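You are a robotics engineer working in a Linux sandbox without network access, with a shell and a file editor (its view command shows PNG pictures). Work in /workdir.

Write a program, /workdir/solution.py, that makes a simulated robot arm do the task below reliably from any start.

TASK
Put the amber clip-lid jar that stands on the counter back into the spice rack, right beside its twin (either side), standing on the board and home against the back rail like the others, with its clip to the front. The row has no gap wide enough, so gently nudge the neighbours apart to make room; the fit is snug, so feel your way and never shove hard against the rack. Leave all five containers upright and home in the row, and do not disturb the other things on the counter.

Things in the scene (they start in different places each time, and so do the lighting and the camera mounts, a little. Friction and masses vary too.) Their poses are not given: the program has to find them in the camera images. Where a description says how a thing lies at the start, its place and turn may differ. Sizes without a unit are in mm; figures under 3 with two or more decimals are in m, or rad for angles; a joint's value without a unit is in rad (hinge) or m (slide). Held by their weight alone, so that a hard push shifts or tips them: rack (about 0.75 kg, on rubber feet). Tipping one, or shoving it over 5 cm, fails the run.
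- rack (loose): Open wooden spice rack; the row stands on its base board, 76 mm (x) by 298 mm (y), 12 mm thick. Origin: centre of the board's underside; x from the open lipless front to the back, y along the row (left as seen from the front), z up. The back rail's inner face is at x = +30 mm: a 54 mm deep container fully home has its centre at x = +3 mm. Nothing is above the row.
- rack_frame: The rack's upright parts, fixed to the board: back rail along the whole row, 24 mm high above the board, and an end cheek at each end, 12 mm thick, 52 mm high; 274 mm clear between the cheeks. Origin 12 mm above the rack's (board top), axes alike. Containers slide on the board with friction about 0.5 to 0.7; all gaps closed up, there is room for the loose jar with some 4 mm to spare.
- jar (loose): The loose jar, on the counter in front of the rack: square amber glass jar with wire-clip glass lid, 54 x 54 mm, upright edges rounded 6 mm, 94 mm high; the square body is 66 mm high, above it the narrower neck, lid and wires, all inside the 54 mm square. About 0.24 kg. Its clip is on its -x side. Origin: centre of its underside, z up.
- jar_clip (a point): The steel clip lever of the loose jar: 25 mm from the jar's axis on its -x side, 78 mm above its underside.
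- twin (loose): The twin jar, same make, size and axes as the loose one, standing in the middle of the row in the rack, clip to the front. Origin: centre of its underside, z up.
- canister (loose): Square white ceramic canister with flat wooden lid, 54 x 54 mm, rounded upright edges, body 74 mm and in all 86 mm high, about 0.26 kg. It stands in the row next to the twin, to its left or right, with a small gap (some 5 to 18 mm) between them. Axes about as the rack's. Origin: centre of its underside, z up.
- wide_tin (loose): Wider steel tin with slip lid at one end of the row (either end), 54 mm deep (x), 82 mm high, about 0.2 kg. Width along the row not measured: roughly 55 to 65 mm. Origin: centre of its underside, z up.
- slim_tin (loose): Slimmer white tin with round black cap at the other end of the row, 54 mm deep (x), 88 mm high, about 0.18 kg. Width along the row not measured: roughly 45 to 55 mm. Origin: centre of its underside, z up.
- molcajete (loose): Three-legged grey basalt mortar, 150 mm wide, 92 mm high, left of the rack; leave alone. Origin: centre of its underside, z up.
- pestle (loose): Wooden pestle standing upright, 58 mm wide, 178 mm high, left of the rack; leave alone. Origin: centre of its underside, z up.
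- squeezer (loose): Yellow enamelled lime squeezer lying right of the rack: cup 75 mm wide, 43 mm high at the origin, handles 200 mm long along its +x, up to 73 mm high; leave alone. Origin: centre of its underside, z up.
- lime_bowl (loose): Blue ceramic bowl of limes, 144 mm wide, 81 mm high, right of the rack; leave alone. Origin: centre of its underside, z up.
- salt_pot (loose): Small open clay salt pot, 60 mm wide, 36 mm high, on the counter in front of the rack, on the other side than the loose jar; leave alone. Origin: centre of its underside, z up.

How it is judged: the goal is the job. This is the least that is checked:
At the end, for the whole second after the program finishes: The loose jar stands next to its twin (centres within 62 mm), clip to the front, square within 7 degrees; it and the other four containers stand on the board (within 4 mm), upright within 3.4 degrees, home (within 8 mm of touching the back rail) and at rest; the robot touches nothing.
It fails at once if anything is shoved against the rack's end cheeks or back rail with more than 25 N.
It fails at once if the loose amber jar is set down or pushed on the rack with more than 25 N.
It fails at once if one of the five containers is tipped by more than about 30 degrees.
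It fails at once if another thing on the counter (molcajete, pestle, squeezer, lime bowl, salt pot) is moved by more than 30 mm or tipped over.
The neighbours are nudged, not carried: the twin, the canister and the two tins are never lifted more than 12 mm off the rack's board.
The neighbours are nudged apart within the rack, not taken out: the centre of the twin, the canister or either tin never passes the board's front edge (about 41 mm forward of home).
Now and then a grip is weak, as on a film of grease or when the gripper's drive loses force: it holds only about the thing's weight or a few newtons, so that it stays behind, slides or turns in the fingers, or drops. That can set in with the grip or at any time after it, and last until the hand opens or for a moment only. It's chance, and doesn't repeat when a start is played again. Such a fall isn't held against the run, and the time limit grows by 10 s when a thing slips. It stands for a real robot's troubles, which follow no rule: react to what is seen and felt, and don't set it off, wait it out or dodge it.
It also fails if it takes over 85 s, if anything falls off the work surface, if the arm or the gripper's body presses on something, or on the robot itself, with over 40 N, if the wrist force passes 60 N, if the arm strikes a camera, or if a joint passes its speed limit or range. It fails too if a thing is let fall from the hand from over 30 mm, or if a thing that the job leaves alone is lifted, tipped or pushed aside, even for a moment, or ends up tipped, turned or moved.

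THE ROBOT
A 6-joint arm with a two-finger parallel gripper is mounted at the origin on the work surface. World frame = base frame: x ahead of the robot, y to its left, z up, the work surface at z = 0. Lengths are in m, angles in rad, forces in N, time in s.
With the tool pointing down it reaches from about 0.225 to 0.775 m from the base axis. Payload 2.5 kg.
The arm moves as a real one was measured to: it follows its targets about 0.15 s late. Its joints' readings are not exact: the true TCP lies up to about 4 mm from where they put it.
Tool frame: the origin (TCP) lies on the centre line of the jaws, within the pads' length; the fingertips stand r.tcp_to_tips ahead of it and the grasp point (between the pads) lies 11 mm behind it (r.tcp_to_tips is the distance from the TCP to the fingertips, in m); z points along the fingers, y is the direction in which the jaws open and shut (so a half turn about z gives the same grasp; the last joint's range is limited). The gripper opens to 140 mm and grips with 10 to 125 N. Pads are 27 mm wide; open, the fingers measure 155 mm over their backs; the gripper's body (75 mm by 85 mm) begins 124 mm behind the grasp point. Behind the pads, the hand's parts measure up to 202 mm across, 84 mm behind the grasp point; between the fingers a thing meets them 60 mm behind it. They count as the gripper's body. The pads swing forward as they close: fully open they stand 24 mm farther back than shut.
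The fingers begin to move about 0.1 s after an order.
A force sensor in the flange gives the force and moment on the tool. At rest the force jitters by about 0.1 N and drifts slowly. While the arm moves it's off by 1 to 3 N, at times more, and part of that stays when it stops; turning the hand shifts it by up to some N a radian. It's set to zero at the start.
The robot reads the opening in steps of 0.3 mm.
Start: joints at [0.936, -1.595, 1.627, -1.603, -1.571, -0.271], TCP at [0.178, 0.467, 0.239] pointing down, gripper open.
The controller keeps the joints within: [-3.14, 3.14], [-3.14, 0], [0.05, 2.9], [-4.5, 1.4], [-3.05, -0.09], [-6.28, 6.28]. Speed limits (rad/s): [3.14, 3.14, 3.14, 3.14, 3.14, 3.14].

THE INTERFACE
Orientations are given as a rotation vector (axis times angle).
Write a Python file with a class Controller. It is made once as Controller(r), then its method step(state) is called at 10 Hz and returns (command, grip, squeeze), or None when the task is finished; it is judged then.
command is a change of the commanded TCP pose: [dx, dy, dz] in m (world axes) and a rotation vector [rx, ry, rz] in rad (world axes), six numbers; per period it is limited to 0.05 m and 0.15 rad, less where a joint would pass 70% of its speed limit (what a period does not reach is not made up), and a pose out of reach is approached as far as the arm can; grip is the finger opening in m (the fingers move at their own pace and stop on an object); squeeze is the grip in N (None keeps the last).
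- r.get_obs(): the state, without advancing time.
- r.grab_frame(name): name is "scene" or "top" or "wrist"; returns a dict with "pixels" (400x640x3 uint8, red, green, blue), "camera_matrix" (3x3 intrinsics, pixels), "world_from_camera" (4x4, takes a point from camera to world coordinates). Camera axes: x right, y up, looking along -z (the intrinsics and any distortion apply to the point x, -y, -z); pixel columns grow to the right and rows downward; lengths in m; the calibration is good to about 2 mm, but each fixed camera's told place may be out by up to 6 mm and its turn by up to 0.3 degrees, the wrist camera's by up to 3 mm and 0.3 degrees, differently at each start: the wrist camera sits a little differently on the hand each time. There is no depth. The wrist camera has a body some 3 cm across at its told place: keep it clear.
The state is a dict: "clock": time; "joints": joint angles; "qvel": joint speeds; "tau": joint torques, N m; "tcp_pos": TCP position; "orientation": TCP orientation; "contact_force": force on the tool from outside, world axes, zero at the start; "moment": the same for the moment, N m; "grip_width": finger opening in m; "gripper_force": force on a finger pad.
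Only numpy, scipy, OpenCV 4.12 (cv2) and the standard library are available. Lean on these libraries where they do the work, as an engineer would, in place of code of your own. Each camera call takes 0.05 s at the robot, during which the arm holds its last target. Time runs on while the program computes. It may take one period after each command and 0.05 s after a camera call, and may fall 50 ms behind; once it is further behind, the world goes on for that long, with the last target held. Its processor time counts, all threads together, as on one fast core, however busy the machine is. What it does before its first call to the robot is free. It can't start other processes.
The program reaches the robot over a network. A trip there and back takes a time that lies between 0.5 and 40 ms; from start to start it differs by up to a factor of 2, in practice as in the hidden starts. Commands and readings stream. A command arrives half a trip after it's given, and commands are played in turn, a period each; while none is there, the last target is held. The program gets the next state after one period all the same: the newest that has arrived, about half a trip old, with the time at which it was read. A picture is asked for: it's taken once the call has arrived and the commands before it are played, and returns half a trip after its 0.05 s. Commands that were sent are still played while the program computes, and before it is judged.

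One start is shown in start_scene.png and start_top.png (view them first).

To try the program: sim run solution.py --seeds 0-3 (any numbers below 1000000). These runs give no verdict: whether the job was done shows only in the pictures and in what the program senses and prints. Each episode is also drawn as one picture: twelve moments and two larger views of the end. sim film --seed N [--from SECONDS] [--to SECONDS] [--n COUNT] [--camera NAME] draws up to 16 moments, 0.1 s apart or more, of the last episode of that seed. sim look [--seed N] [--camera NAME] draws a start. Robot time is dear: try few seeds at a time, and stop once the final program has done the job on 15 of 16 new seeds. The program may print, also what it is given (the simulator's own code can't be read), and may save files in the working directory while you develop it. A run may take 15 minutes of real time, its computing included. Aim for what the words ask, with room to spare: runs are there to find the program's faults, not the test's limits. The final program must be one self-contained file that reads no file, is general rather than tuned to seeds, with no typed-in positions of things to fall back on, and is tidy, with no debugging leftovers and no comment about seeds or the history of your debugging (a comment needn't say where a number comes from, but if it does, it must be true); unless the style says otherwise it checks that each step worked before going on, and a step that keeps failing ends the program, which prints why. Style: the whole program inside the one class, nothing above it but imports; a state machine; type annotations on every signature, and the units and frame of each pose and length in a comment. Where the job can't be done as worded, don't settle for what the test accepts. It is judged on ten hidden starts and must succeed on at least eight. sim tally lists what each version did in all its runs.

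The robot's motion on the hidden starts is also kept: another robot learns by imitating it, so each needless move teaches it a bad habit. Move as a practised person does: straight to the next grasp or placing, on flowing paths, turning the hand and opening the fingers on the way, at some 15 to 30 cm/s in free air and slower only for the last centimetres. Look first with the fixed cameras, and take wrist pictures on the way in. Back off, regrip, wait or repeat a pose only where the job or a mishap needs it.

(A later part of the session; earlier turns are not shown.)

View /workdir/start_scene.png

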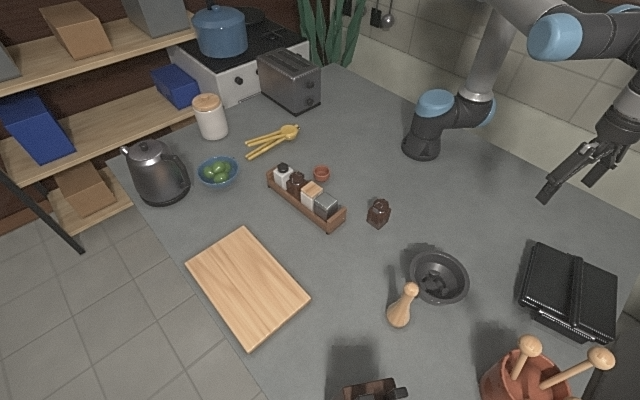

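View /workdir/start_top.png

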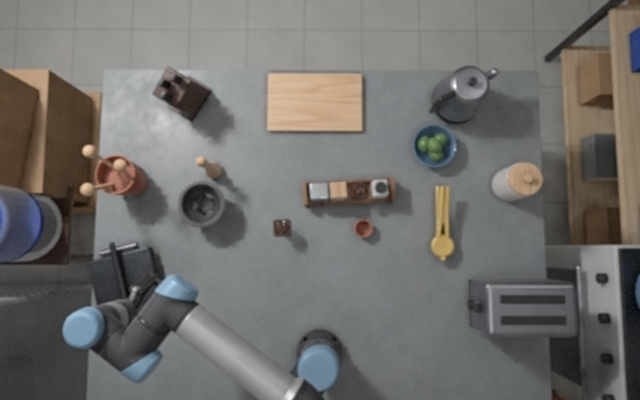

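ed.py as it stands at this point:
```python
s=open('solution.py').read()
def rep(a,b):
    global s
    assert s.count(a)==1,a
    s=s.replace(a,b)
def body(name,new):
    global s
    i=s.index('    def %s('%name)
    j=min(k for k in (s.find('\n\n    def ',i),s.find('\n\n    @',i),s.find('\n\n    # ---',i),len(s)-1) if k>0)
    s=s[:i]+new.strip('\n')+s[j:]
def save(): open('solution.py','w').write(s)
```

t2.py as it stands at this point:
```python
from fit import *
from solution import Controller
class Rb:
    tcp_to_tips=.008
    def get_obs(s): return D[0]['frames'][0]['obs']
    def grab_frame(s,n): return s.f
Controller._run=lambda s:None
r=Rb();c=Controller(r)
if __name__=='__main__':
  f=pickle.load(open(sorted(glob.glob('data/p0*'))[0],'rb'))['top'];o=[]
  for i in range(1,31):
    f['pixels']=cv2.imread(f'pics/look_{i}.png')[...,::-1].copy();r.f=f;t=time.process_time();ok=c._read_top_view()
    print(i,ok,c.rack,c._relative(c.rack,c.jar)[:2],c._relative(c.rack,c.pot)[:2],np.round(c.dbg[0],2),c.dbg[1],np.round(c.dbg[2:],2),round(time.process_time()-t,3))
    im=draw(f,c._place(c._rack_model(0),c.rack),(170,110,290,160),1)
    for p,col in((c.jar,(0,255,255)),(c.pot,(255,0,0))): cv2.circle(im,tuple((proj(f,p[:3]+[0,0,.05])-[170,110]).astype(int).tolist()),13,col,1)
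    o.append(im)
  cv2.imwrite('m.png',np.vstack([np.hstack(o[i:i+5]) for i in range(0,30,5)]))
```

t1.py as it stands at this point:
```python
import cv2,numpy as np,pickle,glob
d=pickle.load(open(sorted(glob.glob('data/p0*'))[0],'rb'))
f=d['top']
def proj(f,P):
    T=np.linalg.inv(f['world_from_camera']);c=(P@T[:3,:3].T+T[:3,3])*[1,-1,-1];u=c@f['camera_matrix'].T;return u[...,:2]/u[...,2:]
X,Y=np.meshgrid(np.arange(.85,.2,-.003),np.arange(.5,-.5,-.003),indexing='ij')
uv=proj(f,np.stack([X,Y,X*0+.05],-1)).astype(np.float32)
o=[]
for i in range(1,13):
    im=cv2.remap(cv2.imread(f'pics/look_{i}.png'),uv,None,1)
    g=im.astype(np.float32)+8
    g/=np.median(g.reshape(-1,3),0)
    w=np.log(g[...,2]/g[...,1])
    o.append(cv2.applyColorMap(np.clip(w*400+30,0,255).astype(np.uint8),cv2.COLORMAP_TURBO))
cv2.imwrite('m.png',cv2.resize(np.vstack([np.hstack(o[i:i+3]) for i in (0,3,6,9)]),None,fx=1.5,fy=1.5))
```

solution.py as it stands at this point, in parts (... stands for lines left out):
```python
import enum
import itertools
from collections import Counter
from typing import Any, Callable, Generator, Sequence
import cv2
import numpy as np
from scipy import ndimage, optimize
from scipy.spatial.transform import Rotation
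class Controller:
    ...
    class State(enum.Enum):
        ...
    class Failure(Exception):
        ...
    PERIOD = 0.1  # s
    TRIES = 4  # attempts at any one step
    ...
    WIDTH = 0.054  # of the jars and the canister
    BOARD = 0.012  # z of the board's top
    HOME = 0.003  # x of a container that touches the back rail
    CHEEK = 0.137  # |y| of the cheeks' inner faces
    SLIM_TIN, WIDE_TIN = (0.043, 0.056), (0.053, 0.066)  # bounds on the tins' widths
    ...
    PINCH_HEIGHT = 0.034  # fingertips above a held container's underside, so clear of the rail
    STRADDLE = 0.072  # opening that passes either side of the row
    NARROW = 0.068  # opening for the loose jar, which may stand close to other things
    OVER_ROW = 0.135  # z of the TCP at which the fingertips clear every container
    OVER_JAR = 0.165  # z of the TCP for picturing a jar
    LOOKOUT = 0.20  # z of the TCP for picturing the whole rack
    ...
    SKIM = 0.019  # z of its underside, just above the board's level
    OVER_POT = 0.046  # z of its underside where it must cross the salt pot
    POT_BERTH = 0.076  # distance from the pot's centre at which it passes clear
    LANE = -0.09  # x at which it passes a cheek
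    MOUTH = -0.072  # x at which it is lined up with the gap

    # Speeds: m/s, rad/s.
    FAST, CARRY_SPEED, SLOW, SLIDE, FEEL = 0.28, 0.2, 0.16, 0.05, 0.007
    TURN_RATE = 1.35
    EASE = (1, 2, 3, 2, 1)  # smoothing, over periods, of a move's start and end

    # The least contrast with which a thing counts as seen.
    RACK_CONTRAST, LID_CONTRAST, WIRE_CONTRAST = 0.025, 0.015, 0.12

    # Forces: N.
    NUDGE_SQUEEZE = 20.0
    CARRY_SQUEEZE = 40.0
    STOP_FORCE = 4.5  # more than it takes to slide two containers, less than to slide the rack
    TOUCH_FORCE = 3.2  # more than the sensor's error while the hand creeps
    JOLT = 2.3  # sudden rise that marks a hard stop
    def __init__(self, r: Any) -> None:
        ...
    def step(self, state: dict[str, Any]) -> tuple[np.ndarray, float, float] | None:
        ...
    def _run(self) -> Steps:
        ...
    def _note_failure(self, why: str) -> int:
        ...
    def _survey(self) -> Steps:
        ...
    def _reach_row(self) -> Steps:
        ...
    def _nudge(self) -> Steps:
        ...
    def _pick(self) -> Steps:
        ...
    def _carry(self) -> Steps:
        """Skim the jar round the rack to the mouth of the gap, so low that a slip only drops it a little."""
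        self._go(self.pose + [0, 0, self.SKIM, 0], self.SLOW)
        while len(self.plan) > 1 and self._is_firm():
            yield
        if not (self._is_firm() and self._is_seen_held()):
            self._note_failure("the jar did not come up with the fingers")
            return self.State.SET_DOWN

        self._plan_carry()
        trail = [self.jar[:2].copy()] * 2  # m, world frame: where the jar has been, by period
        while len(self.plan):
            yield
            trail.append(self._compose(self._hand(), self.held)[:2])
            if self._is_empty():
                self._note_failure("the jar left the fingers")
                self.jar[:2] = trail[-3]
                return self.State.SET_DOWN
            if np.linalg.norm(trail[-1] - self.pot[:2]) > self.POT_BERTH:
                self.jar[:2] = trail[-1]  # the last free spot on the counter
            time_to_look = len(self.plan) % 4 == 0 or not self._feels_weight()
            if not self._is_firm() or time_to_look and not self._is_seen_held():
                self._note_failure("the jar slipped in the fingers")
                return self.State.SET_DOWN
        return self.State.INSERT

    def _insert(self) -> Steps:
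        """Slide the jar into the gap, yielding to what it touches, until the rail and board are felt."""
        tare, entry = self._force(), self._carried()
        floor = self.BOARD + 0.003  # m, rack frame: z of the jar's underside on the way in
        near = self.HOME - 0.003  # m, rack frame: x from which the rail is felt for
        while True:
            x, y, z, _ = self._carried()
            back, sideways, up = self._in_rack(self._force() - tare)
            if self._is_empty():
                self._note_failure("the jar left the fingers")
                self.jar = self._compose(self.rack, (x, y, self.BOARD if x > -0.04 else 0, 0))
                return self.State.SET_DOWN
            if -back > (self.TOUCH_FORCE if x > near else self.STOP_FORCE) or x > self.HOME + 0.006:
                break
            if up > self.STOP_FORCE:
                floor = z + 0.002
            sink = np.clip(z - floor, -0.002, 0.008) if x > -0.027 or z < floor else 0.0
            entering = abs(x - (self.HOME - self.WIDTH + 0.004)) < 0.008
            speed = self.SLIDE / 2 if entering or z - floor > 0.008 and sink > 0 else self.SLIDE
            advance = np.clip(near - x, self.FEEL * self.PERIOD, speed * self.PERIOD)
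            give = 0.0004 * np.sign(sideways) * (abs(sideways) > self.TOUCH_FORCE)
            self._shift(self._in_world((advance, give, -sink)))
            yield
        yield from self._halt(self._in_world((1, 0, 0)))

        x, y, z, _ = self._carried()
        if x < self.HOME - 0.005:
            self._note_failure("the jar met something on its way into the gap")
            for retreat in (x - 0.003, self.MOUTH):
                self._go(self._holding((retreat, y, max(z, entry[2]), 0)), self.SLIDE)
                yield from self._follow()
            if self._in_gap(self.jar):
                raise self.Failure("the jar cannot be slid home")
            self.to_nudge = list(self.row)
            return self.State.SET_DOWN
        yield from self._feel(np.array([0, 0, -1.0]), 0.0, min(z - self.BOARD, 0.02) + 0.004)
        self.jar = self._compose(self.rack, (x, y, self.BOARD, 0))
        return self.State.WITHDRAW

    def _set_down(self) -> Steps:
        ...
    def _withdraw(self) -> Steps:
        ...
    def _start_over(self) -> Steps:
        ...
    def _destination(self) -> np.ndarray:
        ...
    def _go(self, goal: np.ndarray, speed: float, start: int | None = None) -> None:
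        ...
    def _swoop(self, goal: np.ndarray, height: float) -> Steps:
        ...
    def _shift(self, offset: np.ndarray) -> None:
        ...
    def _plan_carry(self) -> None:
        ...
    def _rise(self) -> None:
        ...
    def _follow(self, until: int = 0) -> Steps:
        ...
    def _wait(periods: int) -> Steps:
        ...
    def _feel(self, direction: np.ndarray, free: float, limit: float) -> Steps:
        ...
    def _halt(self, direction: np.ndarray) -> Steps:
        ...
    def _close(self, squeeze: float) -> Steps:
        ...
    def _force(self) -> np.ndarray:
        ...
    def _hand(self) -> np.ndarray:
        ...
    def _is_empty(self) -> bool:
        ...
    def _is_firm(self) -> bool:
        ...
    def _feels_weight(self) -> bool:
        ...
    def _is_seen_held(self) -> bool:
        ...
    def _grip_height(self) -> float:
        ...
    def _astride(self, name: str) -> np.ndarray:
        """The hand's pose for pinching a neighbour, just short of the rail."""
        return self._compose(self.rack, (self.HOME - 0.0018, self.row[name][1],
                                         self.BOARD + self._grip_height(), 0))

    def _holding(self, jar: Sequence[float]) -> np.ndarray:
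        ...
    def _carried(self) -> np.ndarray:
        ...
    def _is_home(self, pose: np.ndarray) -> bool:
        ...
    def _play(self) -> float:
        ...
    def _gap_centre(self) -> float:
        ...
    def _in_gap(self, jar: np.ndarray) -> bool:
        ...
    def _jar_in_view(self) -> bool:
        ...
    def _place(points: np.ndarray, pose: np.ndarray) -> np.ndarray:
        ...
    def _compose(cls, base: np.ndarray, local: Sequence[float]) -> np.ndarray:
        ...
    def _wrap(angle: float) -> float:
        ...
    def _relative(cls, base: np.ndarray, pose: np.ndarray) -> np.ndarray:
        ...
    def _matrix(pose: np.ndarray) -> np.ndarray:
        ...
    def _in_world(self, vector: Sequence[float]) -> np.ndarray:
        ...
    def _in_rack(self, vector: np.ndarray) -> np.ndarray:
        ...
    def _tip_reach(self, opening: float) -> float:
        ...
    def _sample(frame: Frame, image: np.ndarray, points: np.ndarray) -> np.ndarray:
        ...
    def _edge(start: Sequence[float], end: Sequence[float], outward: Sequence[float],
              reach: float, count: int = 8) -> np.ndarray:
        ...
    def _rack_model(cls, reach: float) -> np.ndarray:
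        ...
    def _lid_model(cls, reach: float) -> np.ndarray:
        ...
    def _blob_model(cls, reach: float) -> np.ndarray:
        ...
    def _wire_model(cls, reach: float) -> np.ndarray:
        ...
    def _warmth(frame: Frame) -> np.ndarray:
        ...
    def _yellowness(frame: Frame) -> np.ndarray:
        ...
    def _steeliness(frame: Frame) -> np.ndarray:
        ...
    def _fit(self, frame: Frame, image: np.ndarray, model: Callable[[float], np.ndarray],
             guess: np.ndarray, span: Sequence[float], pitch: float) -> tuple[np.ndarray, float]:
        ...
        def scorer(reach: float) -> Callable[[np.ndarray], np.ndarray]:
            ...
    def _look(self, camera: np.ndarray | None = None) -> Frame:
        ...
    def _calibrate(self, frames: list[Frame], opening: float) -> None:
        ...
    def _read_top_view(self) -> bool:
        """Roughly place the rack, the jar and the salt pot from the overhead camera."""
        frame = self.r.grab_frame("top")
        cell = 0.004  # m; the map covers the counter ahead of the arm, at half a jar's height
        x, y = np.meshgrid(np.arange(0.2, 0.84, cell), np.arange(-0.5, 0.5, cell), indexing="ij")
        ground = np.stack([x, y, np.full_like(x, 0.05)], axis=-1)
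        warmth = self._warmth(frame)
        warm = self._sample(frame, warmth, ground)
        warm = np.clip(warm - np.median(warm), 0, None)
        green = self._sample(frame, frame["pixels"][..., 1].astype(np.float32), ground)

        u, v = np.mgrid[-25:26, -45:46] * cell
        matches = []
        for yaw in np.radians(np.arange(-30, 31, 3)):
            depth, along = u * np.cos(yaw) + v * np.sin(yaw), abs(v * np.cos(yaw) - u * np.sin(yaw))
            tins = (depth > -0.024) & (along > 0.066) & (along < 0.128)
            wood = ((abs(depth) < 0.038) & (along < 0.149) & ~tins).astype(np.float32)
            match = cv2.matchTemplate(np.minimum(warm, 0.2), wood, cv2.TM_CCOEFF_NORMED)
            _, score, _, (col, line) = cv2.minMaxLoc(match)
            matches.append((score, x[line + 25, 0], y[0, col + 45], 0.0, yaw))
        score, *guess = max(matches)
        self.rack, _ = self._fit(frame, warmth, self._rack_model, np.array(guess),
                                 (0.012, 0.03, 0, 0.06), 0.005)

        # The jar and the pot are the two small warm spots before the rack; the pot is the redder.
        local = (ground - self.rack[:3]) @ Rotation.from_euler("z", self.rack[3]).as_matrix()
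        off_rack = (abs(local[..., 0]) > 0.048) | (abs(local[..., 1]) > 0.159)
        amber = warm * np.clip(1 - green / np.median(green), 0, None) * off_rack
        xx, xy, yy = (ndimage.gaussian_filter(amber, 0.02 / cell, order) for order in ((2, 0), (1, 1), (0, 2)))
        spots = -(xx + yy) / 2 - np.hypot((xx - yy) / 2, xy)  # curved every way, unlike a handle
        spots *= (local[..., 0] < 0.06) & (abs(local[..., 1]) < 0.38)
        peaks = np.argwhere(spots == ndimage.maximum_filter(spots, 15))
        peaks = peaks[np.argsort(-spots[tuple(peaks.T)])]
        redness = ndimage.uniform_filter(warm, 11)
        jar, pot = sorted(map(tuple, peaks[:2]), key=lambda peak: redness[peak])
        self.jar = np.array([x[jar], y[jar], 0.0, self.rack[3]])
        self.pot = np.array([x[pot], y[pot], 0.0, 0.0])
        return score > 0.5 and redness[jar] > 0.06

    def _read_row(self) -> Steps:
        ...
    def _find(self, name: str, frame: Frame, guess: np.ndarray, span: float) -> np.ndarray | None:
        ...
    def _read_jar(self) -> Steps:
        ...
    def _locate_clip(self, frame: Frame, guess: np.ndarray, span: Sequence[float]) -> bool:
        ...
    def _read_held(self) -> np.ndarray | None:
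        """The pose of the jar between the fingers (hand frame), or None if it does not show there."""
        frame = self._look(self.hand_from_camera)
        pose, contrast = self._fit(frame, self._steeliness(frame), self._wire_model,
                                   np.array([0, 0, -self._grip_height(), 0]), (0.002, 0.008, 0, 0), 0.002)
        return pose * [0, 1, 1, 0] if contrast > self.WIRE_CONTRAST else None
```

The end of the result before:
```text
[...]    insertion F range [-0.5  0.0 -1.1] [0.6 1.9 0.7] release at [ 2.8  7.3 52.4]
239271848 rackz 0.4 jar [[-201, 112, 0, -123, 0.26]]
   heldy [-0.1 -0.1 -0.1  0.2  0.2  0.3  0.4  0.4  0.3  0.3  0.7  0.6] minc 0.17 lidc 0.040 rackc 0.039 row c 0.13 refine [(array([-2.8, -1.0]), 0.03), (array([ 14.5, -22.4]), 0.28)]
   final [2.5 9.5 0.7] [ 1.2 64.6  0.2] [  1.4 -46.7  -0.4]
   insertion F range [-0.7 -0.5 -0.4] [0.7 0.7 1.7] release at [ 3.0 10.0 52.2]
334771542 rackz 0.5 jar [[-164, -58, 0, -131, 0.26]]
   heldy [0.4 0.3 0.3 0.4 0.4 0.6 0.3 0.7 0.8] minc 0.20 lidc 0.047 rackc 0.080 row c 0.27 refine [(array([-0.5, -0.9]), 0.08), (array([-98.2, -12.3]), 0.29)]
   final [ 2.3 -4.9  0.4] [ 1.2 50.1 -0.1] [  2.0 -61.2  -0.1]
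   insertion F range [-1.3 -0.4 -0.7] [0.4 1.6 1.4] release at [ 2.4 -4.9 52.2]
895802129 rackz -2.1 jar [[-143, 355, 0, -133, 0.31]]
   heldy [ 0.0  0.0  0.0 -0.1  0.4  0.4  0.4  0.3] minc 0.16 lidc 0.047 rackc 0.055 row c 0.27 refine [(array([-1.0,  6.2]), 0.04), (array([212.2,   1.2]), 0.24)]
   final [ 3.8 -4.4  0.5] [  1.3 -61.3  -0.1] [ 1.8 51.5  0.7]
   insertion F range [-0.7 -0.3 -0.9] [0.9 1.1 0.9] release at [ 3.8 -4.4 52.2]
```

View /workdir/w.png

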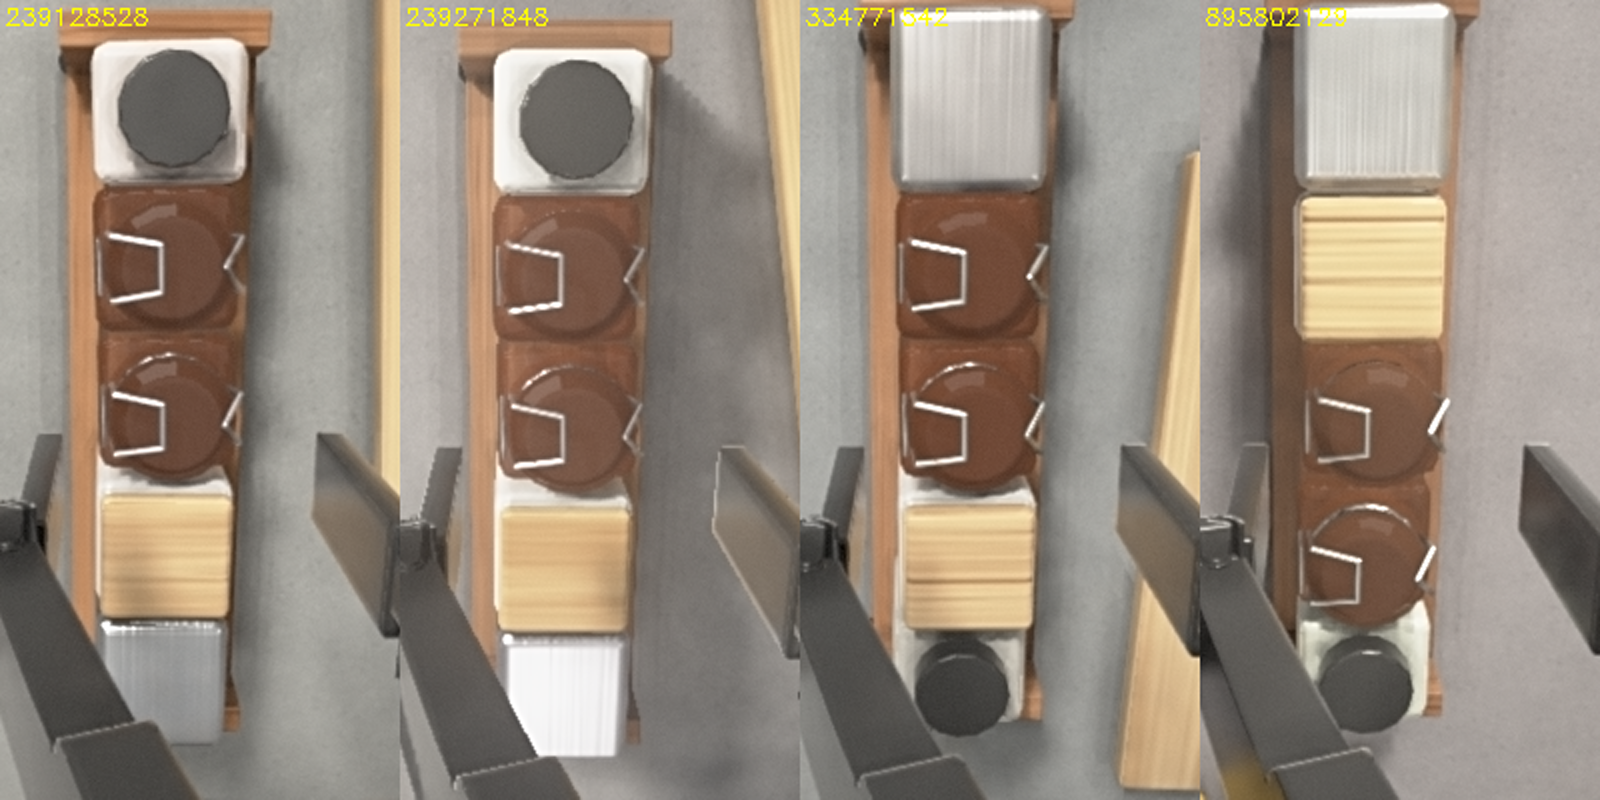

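```bash
cd /workdir; python3 - <<'E'
from ed import *
rep("= 0.025, 0.015, 0.12","= 0.018, 0.015, 0.12")
rep("(self.HOME - 0.0018, self.row","(self.HOME - 0.0013, self.row")
rep("abs(local[..., 1]) < 0.38","abs(local[..., 1]) < 0.46")
rep("return pose * [0, 1, 1, 0] if contrast > self.WIRE_CONTRAST else None","return pose * [0, 1, 1, 0] if contrast > 0.7 * self.WIRE_CONTRAST else None  # in the hand's shade")
body('_is_seen_held','''
    def _track_held(self, gripped: np.ndarray) -> bool:
        """Picture the jar in the hand; returns whether it still has about the pose it was gripped at."""
        held = self._read_held()
        if held is None or abs(held[1] - gripped[1]) > 0.0016:
            return False
        self.held = held
        return True
''')
rep("self._is_firm() and self._is_seen_held()","self._is_firm() and self._track_held(gripped)")
rep("not self._is_seen_held()","not self._track_held(gripped)")
rep('''        self._go(self.pose + [0, 0, self.SKIM, 0], self.SLOW)
''','''        gripped = self.held  # hand frame
        self._go(self.pose + [0, 0, self.SKIM, 0], self.SLOW)
''')
rep('''        floor = self.BOARD + 0.003  # m''','''        line = self._gap_centre()  # m, rack frame: y that the jar follows
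        floor = self.BOARD + 0.003  # m''')
rep('''            give = 0.0004 * np.sign(sideways) * (abs(sideways) > self.TOUCH_FORCE)
            self._shift(self._in_world((advance, give, -sink)))''','''            if abs(sideways) > self.TOUCH_FORCE:
                line = y + 0.0004 * np.sign(sideways)
            self._shift(self._in_world((advance, np.clip(line - y, -0.001, 0.001), -sink)))''')
save()
E
seq 31 130 | xargs -P4 -I{} sim look --seed {} --camera top >/dev/null
cat > t9.py <<'E'
from t2 import *
import solution,re
src=open('solution.py').read().replace("        return score > 0.5","        self.dbg=(score,[round(float(spots[tuple(p)])*1e4,1) for p in peaks[:3]],round(float(redness[jar]),2),round(float(redness[pot]),2))\n        return score > 0.5");ns={};exec(src,ns);c=ns['Controller'](r)
f=pickle.load(open(sorted(glob.glob('data/p0*'))[0],'rb'))['top'];o=[];J=[]
for i in range(31,131):
    f['pixels']=cv2.imread(f'pics/look_{i}.png')[...,::-1].copy();r.f=f;ok=c._read_top_view();d=c.dbg
    J.append([*c.jar[:2],*c._relative(c.rack,c.jar)[:2],*c._relative(c.rack,c.pot)[:2],c.rack[3],d[0],d[2],d[3]])
    if not ok or d[1][2]>.5*d[1][1] or d[0]<.62 or d[3]<1.3*d[2]: print(i,ok,d)
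    im=draw(f,c._place(c._rack_model(0),c.rack),(190,115,260,150),1)
    for p,col in((c.jar,(0,255,255)),(c.pot,(255,0,0))): cv2.circle(im,tuple((proj(f,p[:3]+[0,0,.05])-[190,115]).astype(int).tolist()),13,col,1)
    cv2.putText(im,str(i),(2,145),0,.4,(255,255,255));o.append(im)
print(np.min(J,0),np.max(J,0))
o+=[o[0]*0]*4
cv2.imwrite('m.png',np.vstack([np.hstack(o[i:i+8]) for i in range(0,104,8)]))
E
OMP_NUM_THREADS=1 python3 t9.py
```

View /workdir/m.png

```text
40 True (0.7342517375946045, [21.7, 19.4, 2.7], 0.26, 0.31)
45 True (0.7845315933227539, [23.7, 13.3, 3.3], 0.31, 0.37)
54 False (1.0, [8.8, 0.2, 0.1], 0.01, 0.25)
55 True (0.8472591638565063, [36.6, 11.7, 6.9], 0.15, 0.42)
67 True (0.7382981181144714, [27.7, 19.3, 6.0], 0.3, 0.38)
68 True (0.8682600259780884, [19.0, 9.0, 6.2], 0.15, 0.3)
79 True (0.8656623959541321, [10.4, 9.6, 1.6], 0.21, 0.24)
83 True (0.8241326808929443, [16.2, 14.0, 2.4], 0.21, 0.26)
90 True (0.8841431140899658, [20.6, 7.9, 4.1], 0.13, 0.31)
99 True (0.8786124587059021, [30.1, 24.8, 4.0], 0.32, 0.39)
[ 0.368  -0.284  -0.2601 -0.4361 -0.3054 -0.3412 -0.2295  0.6751  0.01    0.18  ] [0.588  0.344  0.0579 0.4383 0.0572 0.3123 0.2103 1.     0.32   0.48  ]
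```

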